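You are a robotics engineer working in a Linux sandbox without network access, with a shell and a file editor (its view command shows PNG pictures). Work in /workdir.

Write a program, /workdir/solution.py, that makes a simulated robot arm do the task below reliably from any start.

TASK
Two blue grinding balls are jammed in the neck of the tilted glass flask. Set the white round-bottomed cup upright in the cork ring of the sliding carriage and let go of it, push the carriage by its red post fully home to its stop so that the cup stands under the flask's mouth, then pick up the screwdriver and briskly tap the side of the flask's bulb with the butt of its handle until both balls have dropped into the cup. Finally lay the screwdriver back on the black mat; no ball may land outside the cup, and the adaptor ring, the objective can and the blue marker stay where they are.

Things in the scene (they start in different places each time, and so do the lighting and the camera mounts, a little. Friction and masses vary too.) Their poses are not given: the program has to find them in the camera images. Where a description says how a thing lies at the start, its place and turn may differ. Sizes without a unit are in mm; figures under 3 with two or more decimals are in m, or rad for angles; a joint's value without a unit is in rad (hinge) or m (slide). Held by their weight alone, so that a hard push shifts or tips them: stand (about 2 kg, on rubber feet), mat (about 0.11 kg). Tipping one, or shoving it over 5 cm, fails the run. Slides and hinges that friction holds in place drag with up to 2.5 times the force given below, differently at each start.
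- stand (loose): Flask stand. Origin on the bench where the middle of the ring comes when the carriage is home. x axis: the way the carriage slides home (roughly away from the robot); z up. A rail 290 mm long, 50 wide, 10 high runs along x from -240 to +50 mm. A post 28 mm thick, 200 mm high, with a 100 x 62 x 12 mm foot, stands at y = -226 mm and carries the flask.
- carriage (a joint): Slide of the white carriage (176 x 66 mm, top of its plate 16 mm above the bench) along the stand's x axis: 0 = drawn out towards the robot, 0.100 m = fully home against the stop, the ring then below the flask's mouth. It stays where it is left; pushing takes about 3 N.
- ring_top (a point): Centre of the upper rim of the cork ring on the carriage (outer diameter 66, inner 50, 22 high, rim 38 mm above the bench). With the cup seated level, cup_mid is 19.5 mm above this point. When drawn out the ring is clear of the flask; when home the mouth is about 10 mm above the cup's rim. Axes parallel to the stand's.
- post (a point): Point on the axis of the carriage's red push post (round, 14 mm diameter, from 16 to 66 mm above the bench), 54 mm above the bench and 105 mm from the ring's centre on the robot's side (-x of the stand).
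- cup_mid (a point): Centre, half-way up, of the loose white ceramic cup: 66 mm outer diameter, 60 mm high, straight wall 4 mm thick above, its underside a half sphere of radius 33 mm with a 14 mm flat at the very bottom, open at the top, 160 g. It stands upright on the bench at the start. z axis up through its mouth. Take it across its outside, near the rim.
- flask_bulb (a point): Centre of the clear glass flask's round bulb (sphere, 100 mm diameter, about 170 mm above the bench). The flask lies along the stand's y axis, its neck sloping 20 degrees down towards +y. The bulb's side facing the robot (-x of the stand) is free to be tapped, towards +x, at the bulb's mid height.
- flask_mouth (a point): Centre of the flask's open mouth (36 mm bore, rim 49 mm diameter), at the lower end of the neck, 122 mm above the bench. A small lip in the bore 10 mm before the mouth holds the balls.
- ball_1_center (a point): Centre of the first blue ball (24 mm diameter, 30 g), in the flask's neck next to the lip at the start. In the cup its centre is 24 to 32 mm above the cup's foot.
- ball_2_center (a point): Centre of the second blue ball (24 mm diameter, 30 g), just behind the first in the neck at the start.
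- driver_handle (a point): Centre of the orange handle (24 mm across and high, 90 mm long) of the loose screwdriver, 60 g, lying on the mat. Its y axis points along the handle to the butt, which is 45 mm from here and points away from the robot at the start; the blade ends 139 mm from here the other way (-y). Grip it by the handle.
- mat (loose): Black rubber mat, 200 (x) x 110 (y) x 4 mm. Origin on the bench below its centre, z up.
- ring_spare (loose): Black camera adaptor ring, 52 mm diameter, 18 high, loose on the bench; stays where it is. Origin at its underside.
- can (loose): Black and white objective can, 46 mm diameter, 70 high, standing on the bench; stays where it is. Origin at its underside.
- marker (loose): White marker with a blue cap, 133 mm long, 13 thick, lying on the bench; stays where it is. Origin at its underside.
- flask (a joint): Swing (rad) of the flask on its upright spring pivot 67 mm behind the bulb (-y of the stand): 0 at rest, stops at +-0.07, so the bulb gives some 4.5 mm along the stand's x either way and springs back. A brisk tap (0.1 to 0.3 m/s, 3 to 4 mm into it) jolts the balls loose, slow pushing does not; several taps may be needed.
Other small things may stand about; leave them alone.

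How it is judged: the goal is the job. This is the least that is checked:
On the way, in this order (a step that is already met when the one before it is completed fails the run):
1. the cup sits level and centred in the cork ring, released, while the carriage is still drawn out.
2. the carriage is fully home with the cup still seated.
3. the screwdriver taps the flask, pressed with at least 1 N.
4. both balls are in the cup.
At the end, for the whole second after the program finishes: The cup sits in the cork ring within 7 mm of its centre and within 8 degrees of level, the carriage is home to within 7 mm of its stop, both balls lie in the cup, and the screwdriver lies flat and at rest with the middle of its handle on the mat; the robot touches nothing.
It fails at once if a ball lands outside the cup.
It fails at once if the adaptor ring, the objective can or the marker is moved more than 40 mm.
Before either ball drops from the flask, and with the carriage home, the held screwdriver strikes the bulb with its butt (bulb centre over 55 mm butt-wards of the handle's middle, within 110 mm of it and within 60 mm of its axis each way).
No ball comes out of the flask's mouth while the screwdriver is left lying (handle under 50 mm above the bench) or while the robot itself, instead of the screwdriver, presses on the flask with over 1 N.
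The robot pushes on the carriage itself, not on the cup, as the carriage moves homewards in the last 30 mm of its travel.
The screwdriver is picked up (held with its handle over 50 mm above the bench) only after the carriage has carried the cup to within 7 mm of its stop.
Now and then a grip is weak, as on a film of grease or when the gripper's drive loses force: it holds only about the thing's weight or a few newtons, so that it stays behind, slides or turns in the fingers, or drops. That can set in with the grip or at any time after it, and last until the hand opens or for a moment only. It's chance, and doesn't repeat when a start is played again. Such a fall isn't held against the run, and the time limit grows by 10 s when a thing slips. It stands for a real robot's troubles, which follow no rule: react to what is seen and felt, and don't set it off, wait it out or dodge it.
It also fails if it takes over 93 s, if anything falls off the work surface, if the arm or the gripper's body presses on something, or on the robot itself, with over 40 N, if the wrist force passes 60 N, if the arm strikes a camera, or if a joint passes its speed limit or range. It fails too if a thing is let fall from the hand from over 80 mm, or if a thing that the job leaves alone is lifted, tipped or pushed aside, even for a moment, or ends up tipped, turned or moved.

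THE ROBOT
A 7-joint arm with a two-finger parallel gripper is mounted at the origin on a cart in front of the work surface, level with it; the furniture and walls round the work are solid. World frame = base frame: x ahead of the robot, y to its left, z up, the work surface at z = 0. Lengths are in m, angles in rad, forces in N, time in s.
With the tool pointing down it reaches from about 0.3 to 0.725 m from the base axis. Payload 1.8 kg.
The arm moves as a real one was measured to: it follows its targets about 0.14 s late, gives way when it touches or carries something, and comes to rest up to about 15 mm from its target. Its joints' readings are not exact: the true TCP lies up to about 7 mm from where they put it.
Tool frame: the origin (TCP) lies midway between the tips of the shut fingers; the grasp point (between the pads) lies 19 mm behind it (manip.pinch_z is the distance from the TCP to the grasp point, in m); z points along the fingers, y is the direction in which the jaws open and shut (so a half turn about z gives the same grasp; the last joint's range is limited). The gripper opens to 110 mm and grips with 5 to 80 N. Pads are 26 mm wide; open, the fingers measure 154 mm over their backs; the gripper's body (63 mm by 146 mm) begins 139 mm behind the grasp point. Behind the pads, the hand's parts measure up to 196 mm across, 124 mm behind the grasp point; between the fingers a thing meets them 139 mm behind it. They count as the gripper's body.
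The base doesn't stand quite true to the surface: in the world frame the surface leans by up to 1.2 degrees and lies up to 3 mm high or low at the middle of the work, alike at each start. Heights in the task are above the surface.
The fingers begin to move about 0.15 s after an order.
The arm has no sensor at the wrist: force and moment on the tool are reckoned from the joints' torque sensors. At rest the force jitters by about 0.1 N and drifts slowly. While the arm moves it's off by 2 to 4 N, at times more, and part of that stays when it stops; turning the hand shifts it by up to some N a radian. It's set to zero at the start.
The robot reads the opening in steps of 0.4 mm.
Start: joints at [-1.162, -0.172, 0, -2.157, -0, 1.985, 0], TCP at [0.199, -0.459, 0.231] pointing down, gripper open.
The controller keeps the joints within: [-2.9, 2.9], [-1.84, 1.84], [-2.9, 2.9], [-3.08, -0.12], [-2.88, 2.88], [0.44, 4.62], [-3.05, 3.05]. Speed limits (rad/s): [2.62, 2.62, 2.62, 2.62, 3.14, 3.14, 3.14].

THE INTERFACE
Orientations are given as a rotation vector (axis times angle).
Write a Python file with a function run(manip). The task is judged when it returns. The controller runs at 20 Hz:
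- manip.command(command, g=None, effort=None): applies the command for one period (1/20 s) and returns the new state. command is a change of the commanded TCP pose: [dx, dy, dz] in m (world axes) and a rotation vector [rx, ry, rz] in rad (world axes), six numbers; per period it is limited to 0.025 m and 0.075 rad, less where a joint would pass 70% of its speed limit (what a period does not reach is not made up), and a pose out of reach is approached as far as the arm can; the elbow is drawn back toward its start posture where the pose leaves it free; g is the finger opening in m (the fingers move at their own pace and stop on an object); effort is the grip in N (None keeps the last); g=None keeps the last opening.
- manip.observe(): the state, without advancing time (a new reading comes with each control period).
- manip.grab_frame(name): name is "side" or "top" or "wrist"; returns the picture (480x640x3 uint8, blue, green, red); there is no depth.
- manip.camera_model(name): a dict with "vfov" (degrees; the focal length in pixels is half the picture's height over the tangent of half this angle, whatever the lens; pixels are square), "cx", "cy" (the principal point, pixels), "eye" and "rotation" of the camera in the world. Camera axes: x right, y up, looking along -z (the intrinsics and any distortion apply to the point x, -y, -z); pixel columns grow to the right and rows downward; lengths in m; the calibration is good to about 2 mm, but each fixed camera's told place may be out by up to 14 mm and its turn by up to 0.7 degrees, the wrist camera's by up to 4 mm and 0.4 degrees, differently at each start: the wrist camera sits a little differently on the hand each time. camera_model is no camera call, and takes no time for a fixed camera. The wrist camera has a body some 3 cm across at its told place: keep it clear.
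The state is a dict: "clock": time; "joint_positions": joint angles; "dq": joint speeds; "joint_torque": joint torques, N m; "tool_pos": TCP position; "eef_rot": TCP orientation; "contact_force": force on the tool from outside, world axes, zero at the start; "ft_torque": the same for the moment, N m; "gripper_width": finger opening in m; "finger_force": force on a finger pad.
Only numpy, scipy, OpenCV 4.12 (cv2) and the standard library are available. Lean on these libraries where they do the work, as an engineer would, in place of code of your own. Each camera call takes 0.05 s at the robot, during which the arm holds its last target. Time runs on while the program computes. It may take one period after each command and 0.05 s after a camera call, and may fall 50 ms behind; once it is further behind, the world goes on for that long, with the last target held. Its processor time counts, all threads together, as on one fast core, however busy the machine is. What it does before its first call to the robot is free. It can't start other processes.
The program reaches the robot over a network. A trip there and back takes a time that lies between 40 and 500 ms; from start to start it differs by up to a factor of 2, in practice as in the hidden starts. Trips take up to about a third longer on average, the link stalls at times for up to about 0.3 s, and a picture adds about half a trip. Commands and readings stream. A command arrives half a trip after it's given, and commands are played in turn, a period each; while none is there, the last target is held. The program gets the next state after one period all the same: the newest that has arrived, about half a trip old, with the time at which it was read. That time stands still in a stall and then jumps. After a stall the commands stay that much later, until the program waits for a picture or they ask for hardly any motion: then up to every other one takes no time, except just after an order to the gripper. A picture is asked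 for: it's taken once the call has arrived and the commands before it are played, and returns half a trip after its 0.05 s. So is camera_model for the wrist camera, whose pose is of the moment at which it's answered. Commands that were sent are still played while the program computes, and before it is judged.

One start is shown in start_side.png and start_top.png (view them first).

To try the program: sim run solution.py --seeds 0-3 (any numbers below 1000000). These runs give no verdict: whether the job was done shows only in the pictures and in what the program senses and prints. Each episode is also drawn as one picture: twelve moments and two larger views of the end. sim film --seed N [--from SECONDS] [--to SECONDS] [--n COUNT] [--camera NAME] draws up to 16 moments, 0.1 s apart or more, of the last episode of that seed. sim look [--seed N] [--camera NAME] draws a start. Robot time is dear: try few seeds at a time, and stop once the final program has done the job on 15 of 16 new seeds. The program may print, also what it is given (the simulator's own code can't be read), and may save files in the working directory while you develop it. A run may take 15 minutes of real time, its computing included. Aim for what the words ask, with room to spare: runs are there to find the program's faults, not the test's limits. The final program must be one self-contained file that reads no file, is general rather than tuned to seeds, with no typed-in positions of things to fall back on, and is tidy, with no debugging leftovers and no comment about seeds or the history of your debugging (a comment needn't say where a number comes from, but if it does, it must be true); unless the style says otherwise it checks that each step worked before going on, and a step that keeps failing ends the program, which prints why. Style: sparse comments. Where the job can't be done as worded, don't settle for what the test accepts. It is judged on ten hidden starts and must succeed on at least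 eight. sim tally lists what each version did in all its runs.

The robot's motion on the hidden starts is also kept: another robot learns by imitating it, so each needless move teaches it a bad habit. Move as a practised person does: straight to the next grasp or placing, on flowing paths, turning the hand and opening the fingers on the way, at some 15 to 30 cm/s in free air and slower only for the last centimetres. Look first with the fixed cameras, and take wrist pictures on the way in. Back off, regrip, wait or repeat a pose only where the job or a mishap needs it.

View /workdir/start_side.png

View /workdir/start_top.png

```bash
cd /workdir; ls -la; sim --help; sim run --help; sim look --help; sim film --help; nproc; python3 -V
```

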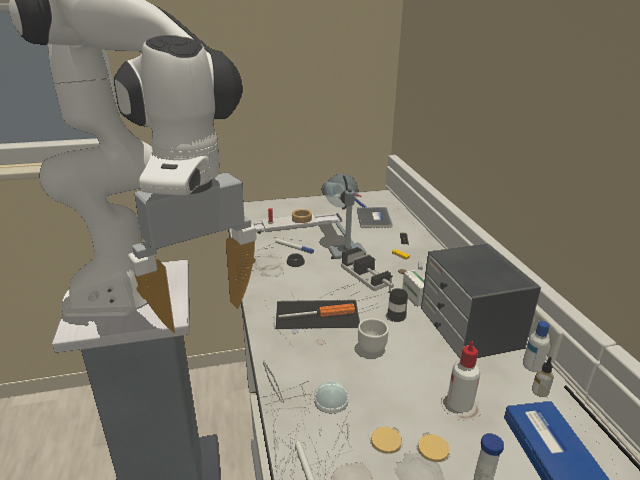

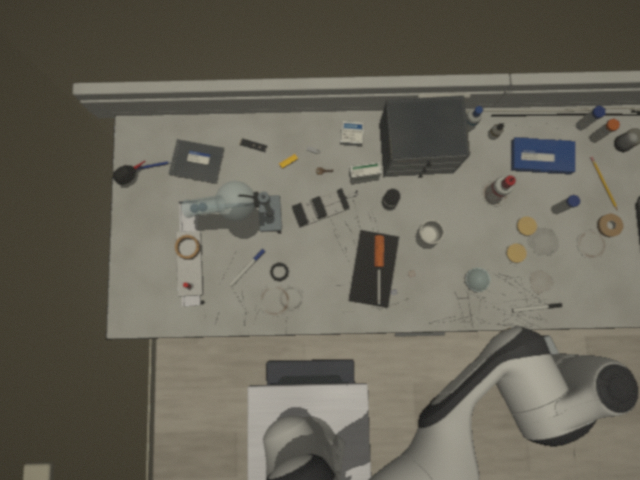

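```text
total 760
drwxr-xr-x  3 agent agent   4096 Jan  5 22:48 .
drwxr-xr-x 23 root  root    4096 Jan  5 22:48 ..
drwxr-xr-x  2 agent agent   4096 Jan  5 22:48 pics
-rw-r--r--  1 agent agent 376707 Jan  1  1970 start_side.png
-rw-r--r--  1 agent agent 386439 Jan  1  1970 start_top.png
usage: sim [-h] {run,look,film,tally} ...

positional arguments:
  {run,look,film,tally}

options:
  -h, --help            show this help message and exit
usage: sim run [-h] [--seeds SEEDS] [--film] program

positional arguments:
  program

options:
  -h, --help     show this help message and exit
  --seeds SEEDS
  --film
usage: sim look [-h] [--seed SEED] [--camera CAMERA]

options:
  -h, --help       show this help message and exit
  --seed SEED
  --camera CAMERA
usage: sim film [-h] [--seed SEED] [--from START] [--to STOP] [--n N]
                [--camera CAMERA]

options:
  -h, --help       show this help message and exit
  --seed SEED
  --from START
  --to STOP
  --n N
  --camera CAMERA
4
Python 3.13.15
```

```bash
cd /workdir; for s in 0 1 2 3 4 5; do sim look --seed $s --camera top; done; sim look --seed 0 --camera wrist; sim look --seed 1; ls pics; sim tally
```

```text
picture: /workdir/pics/look_1.png
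picture: /workdir/pics/look_2.png
picture: /workdir/pics/look_3.png
picture: /workdir/pics/look_4.png
picture: /workdir/pics/look_5.png
picture: /workdir/pics/look_6.png
picture: /workdir/pics/look_7.png
picture: /workdir/pics/look_8.png
look_1.png
look_2.png
look_3.png
look_4.png
look_5.png
look_6.png
look_7.png
look_8.png
no runs yet
```

```bash
cd /workdir; python3 -c "
import cv2,numpy as np
im=[cv2.imread(f'pics/look_{i}.png') for i in range(1,9)]
print([i.shape for i in im])
c=[cv2.resize(i[70:350,80:520],None,fx=2,fy=2,interpolation=cv2.INTER_CUBIC) for i in im[:6]]
cv2.imwrite('m.png',np.vstack([np.hstack(c[i:i+2]) for i in (0,2,4)]))"
```

View /workdir/m.png

View /workdir/pics/look_7.png

View /workdir/pics/look_8.png

```text
[(480, 640, 3), (480, 640, 3), (480, 640, 3), (480, 640, 3), (480, 640, 3), (480, 640, 3), (480, 640, 3), (480, 640, 3)]
```

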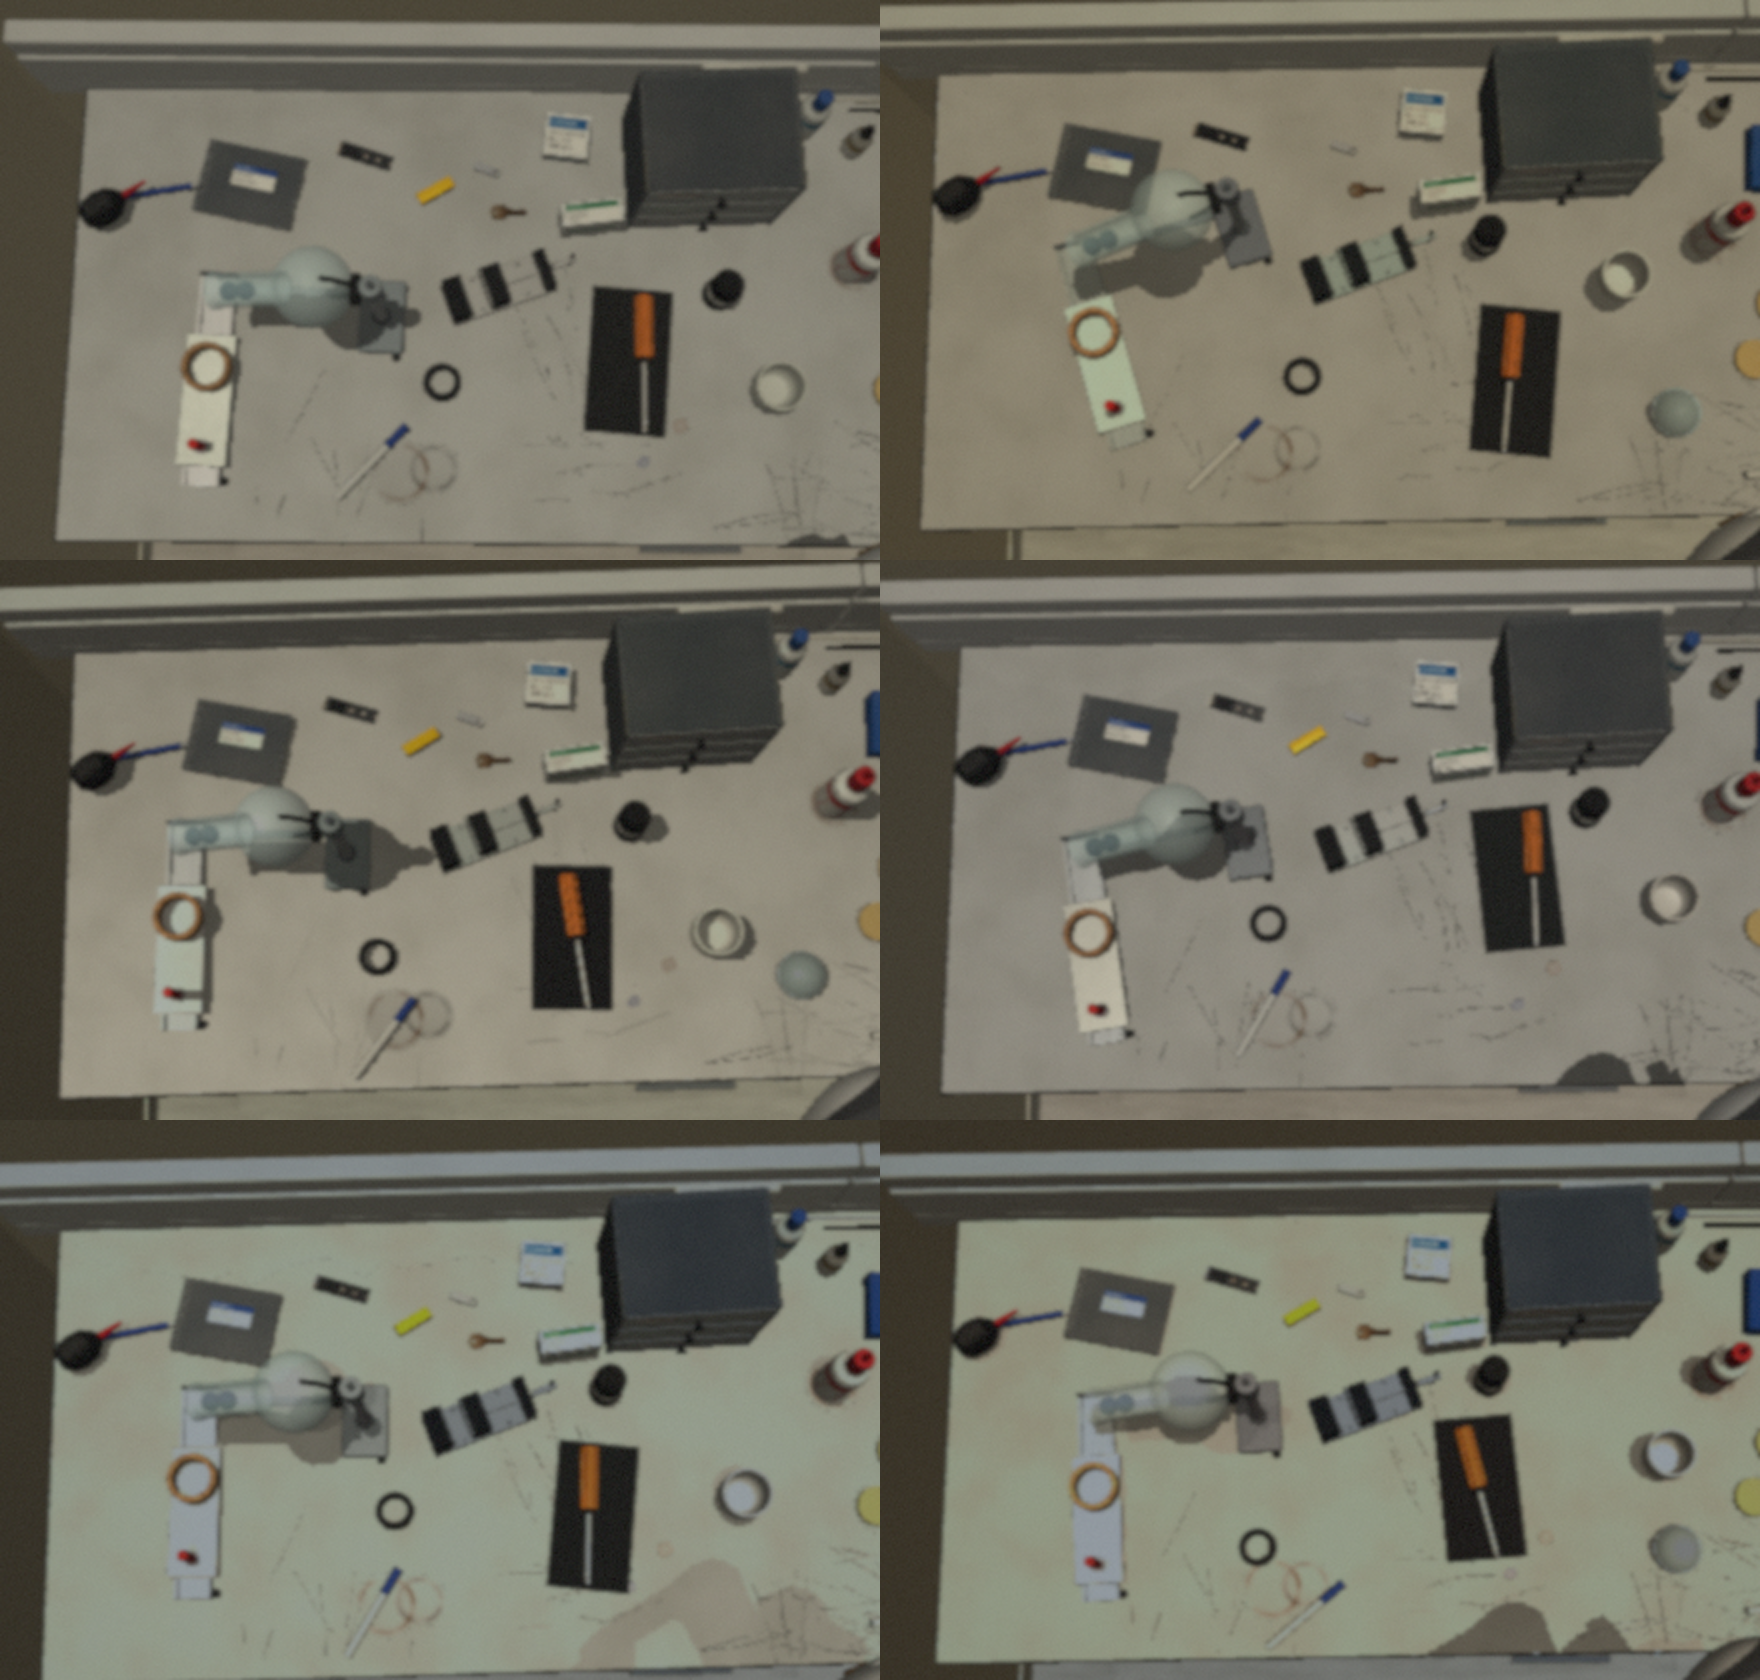

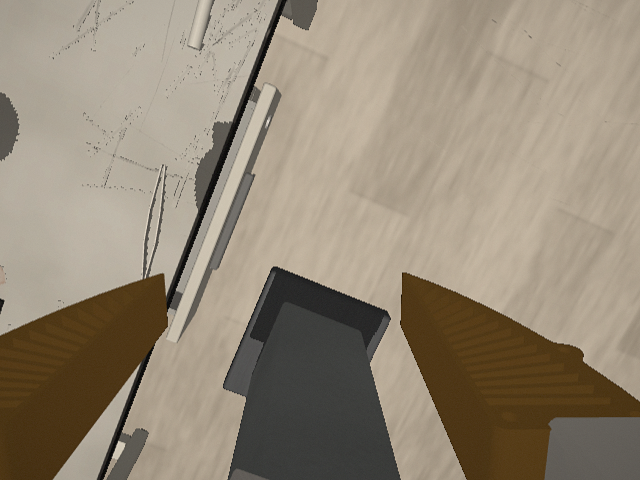

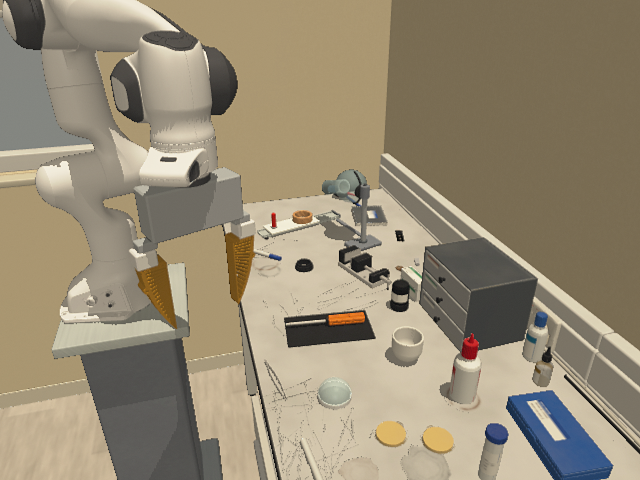

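```bash
cd /workdir; mkdir -p d; cat > probe0.py <<'E'
import numpy as np, cv2, pickle, time, os
def run(m):
    s=m.observe(); print(s, m.pinch_z, [a for a in dir(m) if a[0]!='_'])
    out={}
    for n in ('top','side','wrist'):
        c=m.camera_model(n); im=m.grab_frame(n); out[n]=(im,c); print(n,c,m.observe()['clock'])
    out['s']=s
    k=len([f for f in os.listdir('d') if f.startswith('st')])
    pickle.dump(out,open('d/st_%d.pkl'%int(abs(out['top'][1]['eye'][0])*1e7),'wb'))
E
sim run probe0.py --seeds 0-2; ls d
```

```text
seed 0: ran (1.71 s)
  peaks (forces smoothed over 0.04 s; joint_speed as a share of its limit): {'wrist_N': 0.04, 'joint_speed': 0.0}
  printed:
    {'clock': 0.0, 'joint_positions': array([-1.16200704e+00, -1.72400072e-01,  5.09772074e-05, -2.15717336e+00,
           -2.66292298e-07,  1.98513244e+00,  1.31339564e-05]), 'dq': array([-0.00300118, -0.00131783, -0.00233024, -0.00024392,  0.00163822,
            0.00453311,  0.00023552]), 'joint_torque': array([-3.26350618e-01, -2.66366415e+01, -5.31171246e-01,  2.51964858e+01,
            7.02178213e-01,  2.69099098e+00, -1.80223877e-02]), 'tool_pos': array([ 0.1987484 , -0.45873849,  0.2312656 ]), 'eef_rot': array([ 2.62595685e+00, -1.72414301e+00,  4.63817469e-04]), 'contact_force': array([0., 0., 0.]), 'ft_torque': array([-0.00312309, -0.00202013, -0.00469762]), 'finger_force': 0.0, 'gripper_width': 0.11052000000000001} 0.0189 ['MotionError', 'camera_model', 'command', 'grab_frame', 'observe', 'pinch_z']
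    top {'vfov': 48.758728809945985, 'cx': 313.14211817916134, 'cy': 243.55456884204892, 'eye': array([ 0.3075775 , -0.02743513,  1.42303973]), 'rotation': array([ 0.14605164, -0.11991036, -1.57113788])} 0.1
    side {'vfov': 51.43691829522738, 'cx': 319.3567963837298, 'cy': 241.73776719228445, 'eye': array([ 0.19245999, -1.17675005,  0.67236109]), 'rotation': array([ 1.1337268 , -0.13371627, -0.26447474])} 0.2167
    wrist {'vfov': 51.83925311894238, 'cx': 318.4463756329576, 'cy': 243.8441500987375, 'eye': array([ 0.21309185, -0.53334858,  0.45264655]), 'rotation': array([-0.06412316,  0.31249227, -2.71639733])} 0.3833
seed 1: ran (1.81 s)
  peaks (forces smoothed over 0.04 s; joint_speed as a share of its limit): {'wrist_N': 0.04, 'joint_speed': 0.0}
  printed:
    {'clock': 0.0, 'joint_positions': array([-1.16199858e+00, -1.72392315e-01,  3.91734341e-05, -2.15718178e+00,
            2.12467827e-06,  1.98515483e+00, -3.59571988e-06]), 'dq': array([-0.00258343, -0.0002569 ,  0.00312009,  0.00222745,  0.00199682,
            0.00236468,  0.00105396]), 'joint_torque': array([-3.25197248e-01, -2.66280594e+01, -5.27045486e-01,  2.52067020e+01,
            7.09823097e-01,  2.69428714e+00, -1.81567613e-02]), 'tool_pos': array([ 0.19874912, -0.4587419 ,  0.23125971]), 'eef_rot': array([ 2.62596781e+00, -1.72412653e+00,  4.75595396e-04]), 'contact_force': array([0., 0., 0.]), 'ft_torque': array([ 0.00463566, -0.01060617,  0.00313794]), 'finger_force': 0.0, 'gripper_width': 0.11052000000000001} 0.0189 ['MotionError', 'camera_model', 'command', 'grab_frame', 'observe', 'pinch_z']
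    top {'vfov': 48.758728809945985, 'cx': 313.14211817916134, 'cy': 243.55456884204892, 'eye': array([ 0.2975053 , -0.03490374,  1.41202171]), 'rotation': array([ 0.12893239, -0.09984529, -1.58793504])} 0.1167
    side {'vfov': 51.43691829522738, 'cx': 319.3567963837298, 'cy': 241.73776719228445, 'eye': array([ 0.21016393, -1.17303837,  0.69667225]), 'rotation': array([ 1.09541412, -0.13533261, -0.24674408])} 0.2583
    wrist {'vfov': 51.83925311894238, 'cx': 318.4463756329576, 'cy': 243.8441500987375, 'eye': array([ 0.21309143, -0.53334869,  0.45264965]), 'rotation': array([-0.06412347,  0.31249215, -2.71639747])} 0.475
seed 2: ran (1.79 s)
  peaks (forces smoothed over 0.04 s; joint_speed as a share of its limit): {'wrist_N': 0.04, 'joint_speed': 0.0}
  printed:
    {'clock': 0.0, 'joint_positions': array([-1.16198718e+00, -1.72392025e-01,  4.46171241e-05, -2.15717415e+00,
           -7.08392979e-06,  1.98516162e+00,  2.04501684e-06]), 'dq': array([ 0.00163639,  0.00088291,  0.00174768, -0.00232658,  0.00164416,
            0.00090703,  0.00017089]), 'joint_torque': array([ -0.32650544, -26.63593682,  -0.53987221,  25.19639223,
             0.70452939,   2.69157344,  -0.02730536]), 'tool_pos': array([ 0.19875655, -0.45874478,  0.23126377]), 'eef_rot': array([ 2.62596755e+00, -1.72409851e+00,  4.86085334e-04]), 'contact_force': array([0., 0., 0.]), 'ft_torque': array([ 0.00116747,  0.00609079, -0.00331727]), 'finger_force': 0.0, 'gripper_width': 0.11052000000000001} 0.0189 ['MotionError', 'camera_model', 'command', 'grab_frame', 'observe', 'pinch_z']
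    top {'vfov': 48.758728809945985, 'cx': 313.14211817916134, 'cy': 243.55456884204892, 'eye': array([ 0.29063247, -0.04695119,  1.44958382]), 'rotation': array([ 0.1532256 , -0.11266086, -1.59921043])} 0.1083
    side {'vfov': 51.43691829522738, 'cx': 319.3567963837298, 'cy': 241.73776719228445, 'eye': array([ 0.21747081, -1.17309821,  0.69320315]), 'rotation': array([ 1.13983085, -0.14112786, -0.2448561 ])} 0.2583
    wrist {'vfov': 51.83925311894238, 'cx': 318.4463756329576, 'cy': 243.8441500987375, 'eye': array([ 0.21308264, -0.53334773,  0.45265642]), 'rotation': array([-0.06412335,  0.31249224, -2.71639749])} 0.4583
3 run
st_2906324.pkl
st_2975053.pkl
st_3075775.pkl
```

```bash
cd /workdir; mkdir -p L; time (for s in $(seq 0 39); do for c in top side; do p=$(sim look --seed $s --camera $c | awk '{print $2}'); mv $p L/${c}_$s.png; done; done); python3 -c "
import cv2,numpy as np
c=[cv2.resize(cv2.imread(f'L/top_{i}.png')[150:330,330:530],None,fx=1.6,fy=1.6,interpolation=cv2.INTER_CUBIC) for i in range(6,36)]
cv2.imwrite('m.png',np.vstack([np.hstack(c[i:i+6]) for i in range(0,30,6)]))
c=[cv2.resize(cv2.imread(f'L/side_{i}.png')[150:420,230:500],None,fx=1.4,fy=1.4,interpolation=cv2.INTER_CUBIC) for i in range(6,26)]
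cv2.imwrite('m2.png',np.vstack([np.hstack(c[i:i+5]) for i in range(0,20,5)]))"
```

View /workdir/m.png

View /workdir/m2.png

```text

real	2m29.210s
user	0m2.538s
sys	0m0.738s
```

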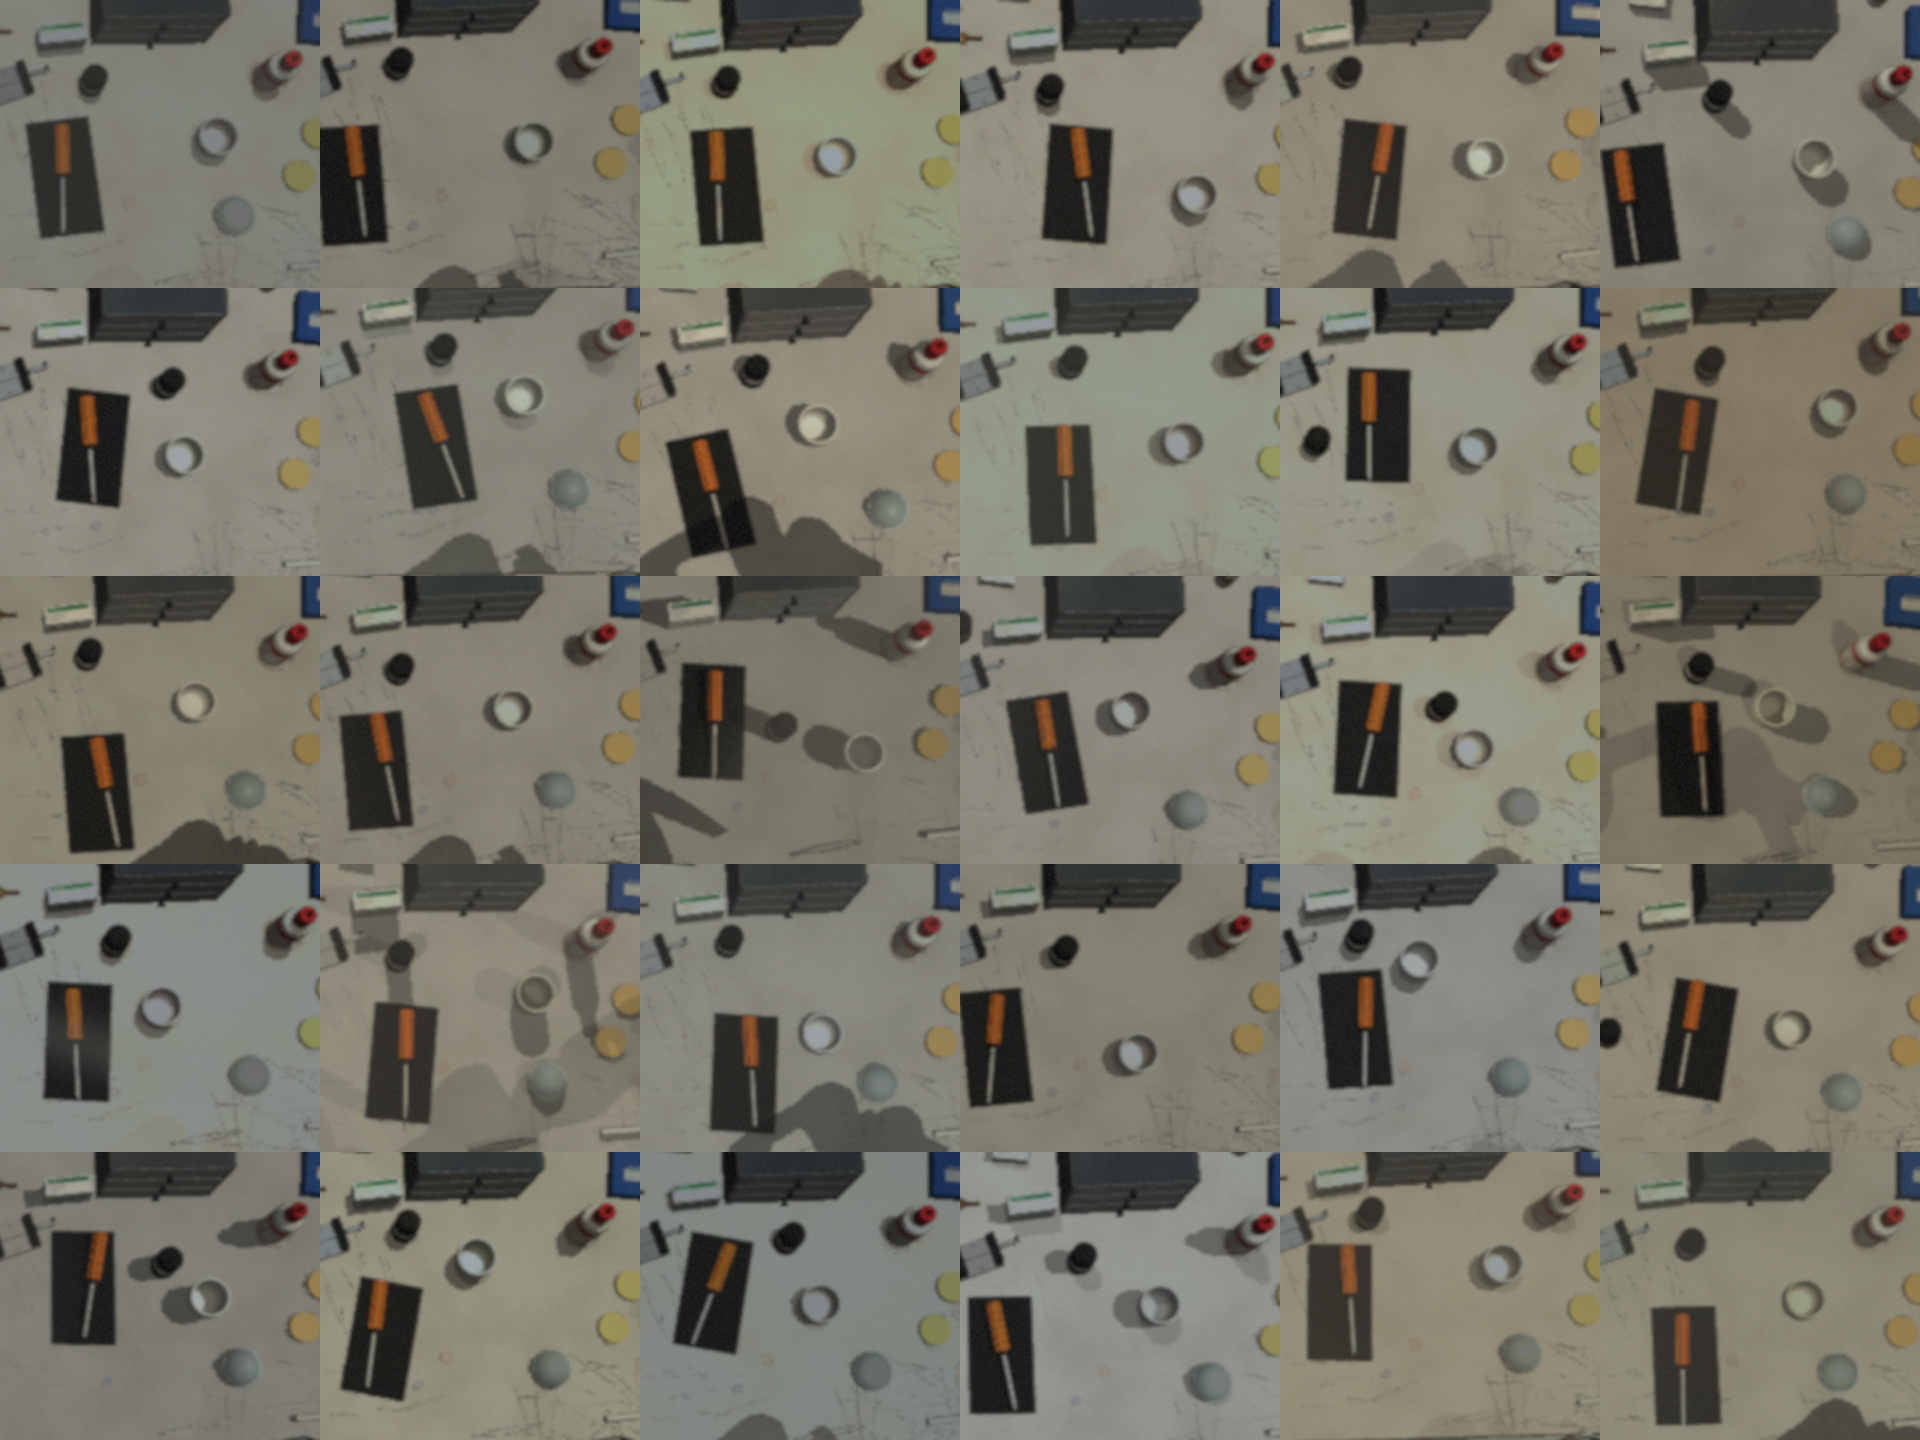

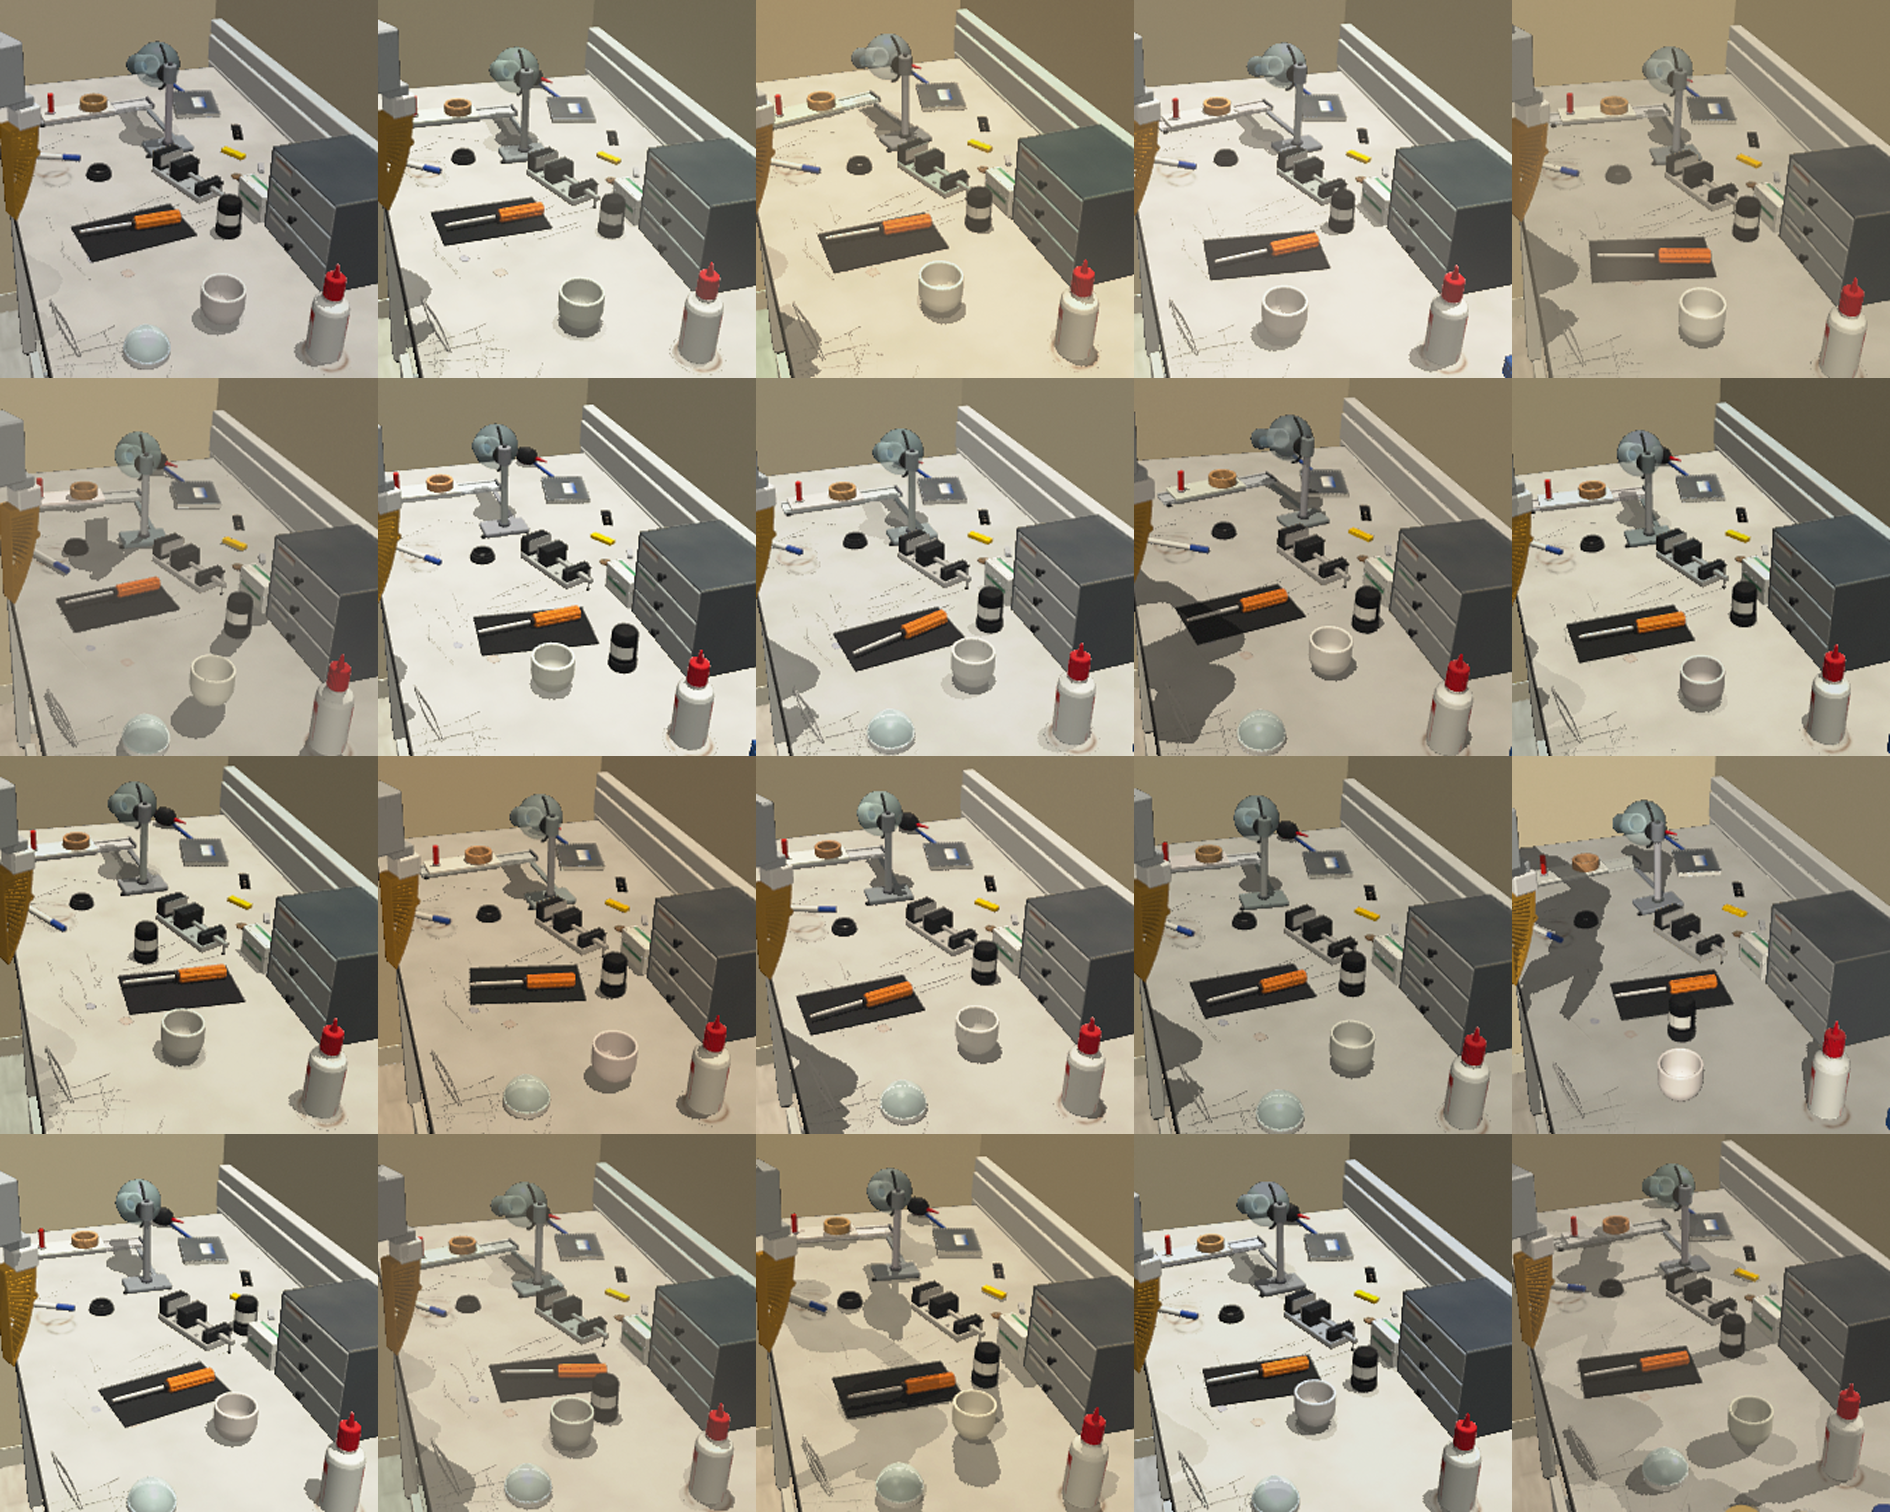

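```bash
cd /workdir; cat > vis.py <<'E'
import cv2
import numpy as np
from scipy import ndimage, optimize
from scipy.interpolate import BSpline
from scipy.spatial.transform import Rotation as Rot

CUP_R, CUP_H = 0.033, 0.060
RING_R, RING_Z = 0.033, 0.038
POST_BACK, POST_TOP = 0.105, 0.066
HANDLE_Z = 0.016

class Failure(Exception):
    pass

class View:
    def __init__(self, image, model, eye=None, rot=None):
        self.image = image
        f = 240 / np.tan(np.radians(model["vfov"]) / 2)
        self.K = np.array([[f, 0, model["cx"]], [0, f, model["cy"]], [0, 0, 1]])
        self.eye = np.asarray(model["eye"] if eye is None else eye)
        rot = Rot.from_rotvec(model["rotation"]) if rot is None else rot
        self.P = self.K @ np.diag([1, -1, -1]) @ rot.as_matrix().T

    def project(self, points):
        h = (np.asarray(points) - self.eye) @ self.P.T
        return h[..., :2] / h[..., 2:]

    def plan(self, z, origin, size, step):
        """The picture resampled on a level plane: cell [i, j] lies at origin + step * (i, j)."""
        corner = np.r_[origin, z] - self.eye
        H = self.P @ np.column_stack([[0, step, 0], [step, 0, 0], corner])
        shape = (round(size[1] / step), round(size[0] / step))
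        return cv2.warpPerspective(self.image, H, shape, flags=cv2.INTER_LINEAR | cv2.WARP_INVERSE_MAP,
                                   borderMode=cv2.BORDER_REPLICATE).astype(np.float32)

def unit(a):
    return np.stack([np.cos(a), np.sin(a)], -1)

def rim_score(field, radius, gap, scale):
    """How much of a thin bright circle of this radius there is round each cell, 0 to 1."""
    pad = int(radius + gap) + 2
    big = np.pad(field, pad, mode="edge")
    h, w = field.shape
    score = np.zeros_like(field)
    for u in unit(np.arange(20) * np.pi / 10):
        mid = np.rint(u * radius).astype(int) + pad
        d = np.rint(u * gap).astype(int)
        inner, on, outer = (big[i:i + h, j:j + w] for i, j in (mid - d, mid, mid + d))
        score += np.clip(np.minimum(on - inner, 2 * on - inner - outer), -scale, scale)
    return score / (20 * scale)

AREA = np.array([0.28, -0.6]), (0.48, 1.2), 0.0025

def reachable(shape):
    i, j = np.indices(shape)
    return np.hypot(AREA[0][0] + i * AREA[2], AREA[0][1] + j * AREA[2]) < 0.78

def warmth(bgr):
    log = np.log(bgr.astype(np.float32) + 8)
    return log[..., 2] - log[..., 0], log[..., 2] - log[..., 1]

def spot_cup(top, z=CUP_H):
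    grey = np.log(top.plan(z, *AREA).mean(2) + 8)
    score = rim_score(grey, 0.031 / AREA[2], 2.4, 0.08) * reachable(grey.shape)
    cell = np.unravel_index(score.argmax(), score.shape)
    s2=score.copy(); s2[max(0,cell[0]-12):cell[0]+12,max(0,cell[1]-12):cell[1]+12]=0
    return AREA[0] + AREA[2] * np.array(cell), score.max(), s2.max()

def spot_carriage(top):
    warm = warmth(top.plan(RING_Z, *AREA))[0]
    score = rim_score(cv2.GaussianBlur(warm, (0, 0), 1), 0.029 / AREA[2], 5, 0.4) * reachable(warm.shape)
    score = cv2.GaussianBlur(score, (0, 0), 1)
    cell = np.unravel_index(score.argmax(), score.shape)
    s2=score.copy(); s2[max(0,cell[0]-12):cell[0]+12,max(0,cell[1]-12):cell[1]+12]=0
    ring = AREA[0] + AREA[2] * np.array(cell)
    red = cv2.GaussianBlur(warmth(top.plan(0.05, ring - 0.14, (0.28, 0.28), 0.001))[1], (0, 0), 4)
    i, j = np.indices(red.shape) - 140
    red = (red - np.median(red)) * (abs(np.hypot(i, j) - 1000 * POST_BACK) < 15) * (i < 0)
    post = ring - 0.14 + 0.001 * np.array(np.unravel_index(red.argmax(), red.shape))
    return ring, post, score.max(), s2.max(), red.max()

def spot_handle(top):
    plan = top.plan(HANDLE_Z + 0.005, *AREA)
    rb, rg = (w - np.median(w) for w in warmth(cv2.GaussianBlur(plan, (0, 0), 1)))
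    n, labels, stats, _ = cv2.connectedComponentsWithStats(((rb > 0.55) & (rg > 0.3)).astype(np.uint8))
    out=[]
    for k in range(1, n):
        if stats[k, 4] < 100: continue
        pts = AREA[0] + AREA[2] * np.argwhere(labels == k)
        var, axes = np.linalg.eigh(np.cov(pts.T))
        out.append((pts.mean(0), np.sqrt(12*var), np.arctan(axes[1,1]/axes[0,1])))
    return out
E
cat > t1.py <<'E'
from vis import *
import pickle,time
np.set_printoptions(precision=3,suppress=True,linewidth=200)
c=pickle.load(open('d/st_3075775.pkl','rb'))['top'][1]
T=[]
for i in range(40):
    v=View(cv2.imread(f'L/top_{i}.png'),c); t=time.time()
    a=spot_cup(v); b=spot_carriage(v); h=spot_handle(v); t=time.time()-t
    d=b[0]-b[1]
    print(i,a[0],np.array(a[1:]),b[0],np.array([np.hypot(*d),np.degrees(np.arctan2(d[1],d[0]))]),np.array(b[2:]),[np.r_[x] for x in h],round(t,2))
E
python3 t1.py
```

```text
0 [0.495 0.028] [1. 1.] [0.52  0.343] [ 0.103 -3.888] [0.651 0.331 0.645] [array([ 0.575, -0.242,  0.029,  0.087, -0.027]), array([ 0.687, -0.57 ,  0.021,  0.031, -0.936])] 0.02
1 [0.503 0.052] [1.    0.917] [0.568 0.335] [ 0.106 17.58 ] [0.898 0.329 0.76 ] [array([ 0.55 , -0.226,  0.029,  0.087, -0.109]), array([ 0.73 , -0.543,  0.021,  0.031, -0.955])] 0.02
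2 [0.478 0.113] [1.   0.92] [0.535 0.38 ] [ 0.103 -1.668] [0.83  0.329 0.539] [array([ 0.551, -0.145,  0.029,  0.087,  0.135]), array([ 0.723, -0.543,  0.021,  0.03 , -0.838])] 0.02
3 [0.52  0.098] [1.    0.936] [0.513 0.338] [0.103 8.366] [0.637 0.321 0.621] [array([ 0.637, -0.256,  0.029,  0.086, -0.007]), array([ 0.715, -0.556,  0.021,  0.03 , -0.966])] 0.02
4 [0.485 0.088] [1.    0.973] [0.532 0.36 ] [ 0.105 -1.637] [0.919 0.327 0.681] [array([ 0.533, -0.168,  0.029,  0.087, -0.041]), array([ 0.691, -0.54 ,  0.022,  0.03 , -0.927])] 0.02
5 [0.438 0.11 ] [1.    0.978] [0.522 0.333] [0.103 2.779] [0.886 0.396 0.658] [array([ 0.562, -0.17 ,  0.029,  0.087,  0.229])] 0.02
6 [0.488 0.047] [1.    0.957] [0.555 0.338] [0.102 1.685] [0.825 0.282 0.517] [array([ 0.549, -0.153,  0.022,  0.081, -0.013])] 0.02
7 [0.48 0.14] [1. 1.] [0.515 0.365] [0.105 1.091] [0.873 0.336 0.643] [array([ 0.544, -0.107,  0.029,  0.085,  0.113]), array([ 0.722, -0.53 ,  0.021,  0.03 , -1.013])] 0.02
8 [0.5  0.05] [1.   0.96] [0.483 0.335] [ 0.104 13.367] [0.893 0.502 0.664] [array([ 0.537, -0.177,  0.028,  0.084,  0.017]), array([ 0.705, -0.534,  0.02 ,  0.03 , -0.947])] 0.02
9 [0.495 0.085] [1.    0.941] [0.53  0.307] [ 0.1   11.535] [0.862 0.327 0.63 ] [array([ 0.541, -0.25 ,  0.028,  0.084,  0.109]), array([ 0.695, -0.565,  0.02 ,  0.03 , -0.885])] 0.02
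10 [0.495 0.065] [1.   0.91] [0.548 0.353] [0.102 0.   ] [0.621 0.31  0.508] [array([ 0.55 , -0.221,  0.025,  0.081, -0.207]), array([ 0.714, -0.515,  0.021,  0.03 , -1.007])] 0.02
11 [0.423 0.105] [0.951 0.822] [0.498 0.345] [ 0.104 -4.399] [0.709 0.364 0.607] [array([ 0.503, -0.088,  0.029,  0.087,  0.147]), array([ 0.673, -0.56 ,  0.021,  0.031, -0.883])] 0.02
12 [0.505 0.052] [0.998 0.929] [0.498 0.385] [ 0.102 -2.246] [0.877 0.321 0.624] [array([ 0.577, -0.197,  0.029,  0.086,  0.04 ])] 0.02
13 [0.528 0.103] [1.   0.99] [0.555 0.325] [0.104 1.102] [0.658 0.295 0.58 ] [array([ 0.582, -0.238,  0.025,  0.085,  0.325])] 0.02
14 [0.473 0.115] [1.  0.8] [0.515 0.338] [ 0.103 15.255] [0.81  0.344 0.847] [array([ 0.501, -0.157,  0.029,  0.088,  0.235]), array([ 0.699, -0.553,  0.021,  0.031, -0.953])] 0.02
15 [0.465 0.1  ] [1.   0.92] [0.52  0.333] [ 0.105 -3.27 ] [0.857 0.294 0.472] [array([ 0.524, -0.224,  0.024,  0.08 ,  0.002])] 0.02
16 [0.455 0.108] [1.    0.858] [0.493 0.378] [0.102 3.366] [0.889 0.317 0.667] [array([ 0.617, -0.199,  0.028,  0.086, -0.029]), array([ 0.708, -0.553,  0.021,  0.029, -0.938])] 0.02
17 [0.508 0.075] [1.    0.832] [0.545 0.338] [0.104 3.851] [0.906 0.291 0.455] [array([ 0.568, -0.199,  0.023,  0.084, -0.156])] 0.02
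18 [0.46  0.033] [0.996 0.94 ] [0.5   0.368] [ 0.102 -2.806] [0.68  0.326 0.578] [array([ 0.485, -0.216,  0.028,  0.085,  0.177]), array([ 0.704, -0.555,  0.021,  0.03 , -0.889])] 0.02
19 [0.508 0.085] [1. 1.] [0.5   0.395] [ 0.101 -2.834] [0.554 0.307 0.501] [array([ 0.527, -0.151,  0.027,  0.081,  0.175])] 0.02
20 [ 0.495 -0.412] [1.    0.948] [0.513 0.363] [0.106 9.819] [0.84  0.339 0.57 ] [array([ 0.599, -0.176,  0.027,  0.087, -0.039])] 0.02
21 [0.468 0.105] [1.   0.83] [0.51  0.415] [ 0.103 -4.441] [0.764 0.3   0.493] [array([ 0.55 , -0.192,  0.025,  0.083,  0.125])] 0.02
22 [0.44 0.08] [0.99  0.943] [0.49  0.333] [0.103 8.366] [0.89  0.305 0.64 ] [array([ 0.578, -0.213,  0.029,  0.082, -0.249]), array([ 0.672, -0.55 ,  0.021,  0.03 , -0.931])] 0.02
23 [0.478 0.095] [0.943 0.83 ] [0.53 0.43] [ 0.103 -3.888] [0.793 0.361 0.685] [array([ 0.544, -0.215,  0.028,  0.083,  0.045]), array([ 0.689, -0.524,  0.02 ,  0.03 , -0.958])] 0.02
24 [0.49  0.045] [1.    0.978] [0.518 0.358] [0.103 4.994] [0.891 0.304 0.644] [array([ 0.552, -0.172,  0.026,  0.083,  0.034]), array([ 0.713, -0.57 ,  0.022,  0.032, -0.897])] 0.02
25 [ 0.575 -0.402] [0.994 0.95 ] [0.578 0.36 ] [0.101 2.268] [0.729 0.302 0.528] [array([ 0.514, -0.192,  0.023,  0.084, -0.044])] 0.02
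26 [0.488 0.083] [1.    0.944] [0.493 0.333] [ 0.103 10.105] [0.779 0.291 0.597] [array([ 0.5  , -0.232,  0.026,  0.08 ,  0.034])] 0.02
27 [0.528 0.118] [1.    0.931] [0.55  0.353] [0.102 2.246] [0.846 0.328 0.742] [array([ 0.539, -0.108,  0.028,  0.085, -0.091])] 0.02
28 [0.453 0.07 ] [1.    0.974] [0.498 0.415] [ 0.105 -3.27 ] [0.798 0.346 0.749] [array([ 0.567, -0.193,  0.029,  0.089, -0.044]), array([ 0.712, -0.528,  0.021,  0.032, -0.907])] 0.02
29 [0.475 0.055] [1.    0.907] [0.468 0.373] [0.104 0.551] [0.779 0.338 0.742] [array([ 0.561, -0.206,  0.028,  0.082, -0.197]), array([ 0.68 , -0.552,  0.021,  0.03 , -1.014])] 0.02
30 [0.463 0.085] [1.    0.927] [0.525 0.373] [0.103 6.71 ] [0.685 0.326 0.625] [array([ 0.625, -0.213,  0.028,  0.082, -0.188])] 0.02
31 [0.493 0.083] [1.    0.953] [0.54  0.338] [0.102 5.599] [0.911 0.331 0.623] [array([ 0.541, -0.145,  0.028,  0.082, -0.139])] 0.02
32 [0.448 0.118] [1. 1.] [0.503 0.37 ] [0.104 2.752] [0.85  0.307 0.695] [array([ 0.607, -0.187,  0.028,  0.087, -0.383]), array([ 0.695, -0.534,  0.021,  0.03 , -0.995])] 0.02
33 [0.473 0.055] [1.    0.931] [0.49  0.333] [0.103 1.112] [0.809 0.346 0.746] [array([ 0.506, -0.111,  0.029,  0.087,  0.177]), array([ 0.679, -0.565,  0.021,  0.03 , -1.002])] 0.02
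34 [0.475 0.07 ] [1.    0.882] [0.532 0.365] [ 0.103 10.105] [0.869 0.29  0.447] [array([ 0.603, -0.165,  0.021,  0.077,  0.026])] 0.02
35 [0.5   0.075] [1. 1.] [0.518 0.34 ] [ 0.104 14.436] [0.861 0.274 0.391] [array([ 0.484, -0.185,  0.022,  0.081, -0.022])] 0.02
36 [0.488 0.078] [1.    0.948] [0.493 0.33 ] [0.102 3.926] [0.856 0.32  0.551] [array([ 0.52 , -0.225,  0.024,  0.082, -0.291])] 0.02
37 [0.46  0.052] [1. 1.] [0.54 0.34] [0.103 9.462] [0.89  0.334 0.614] [array([ 0.531, -0.265,  0.029,  0.086, -0.235]), array([ 0.677, -0.554,  0.021,  0.029, -0.931])] 0.02
38 [0.443 0.093] [1. 1.] [0.51 0.31] [0.102 7.334] [0.864 0.293 0.526] [array([ 0.514, -0.216,  0.024,  0.082, -0.071])] 0.02
39 [0.503 0.055] [1.    0.931] [0.52  0.383] [0.105 2.182] [0.879 0.323 0.596] [array([ 0.533, -0.138,  0.028,  0.089,  0.035]), array([ 0.723, -0.563,  0.022,  0.029, -0.979])] 0.02
```

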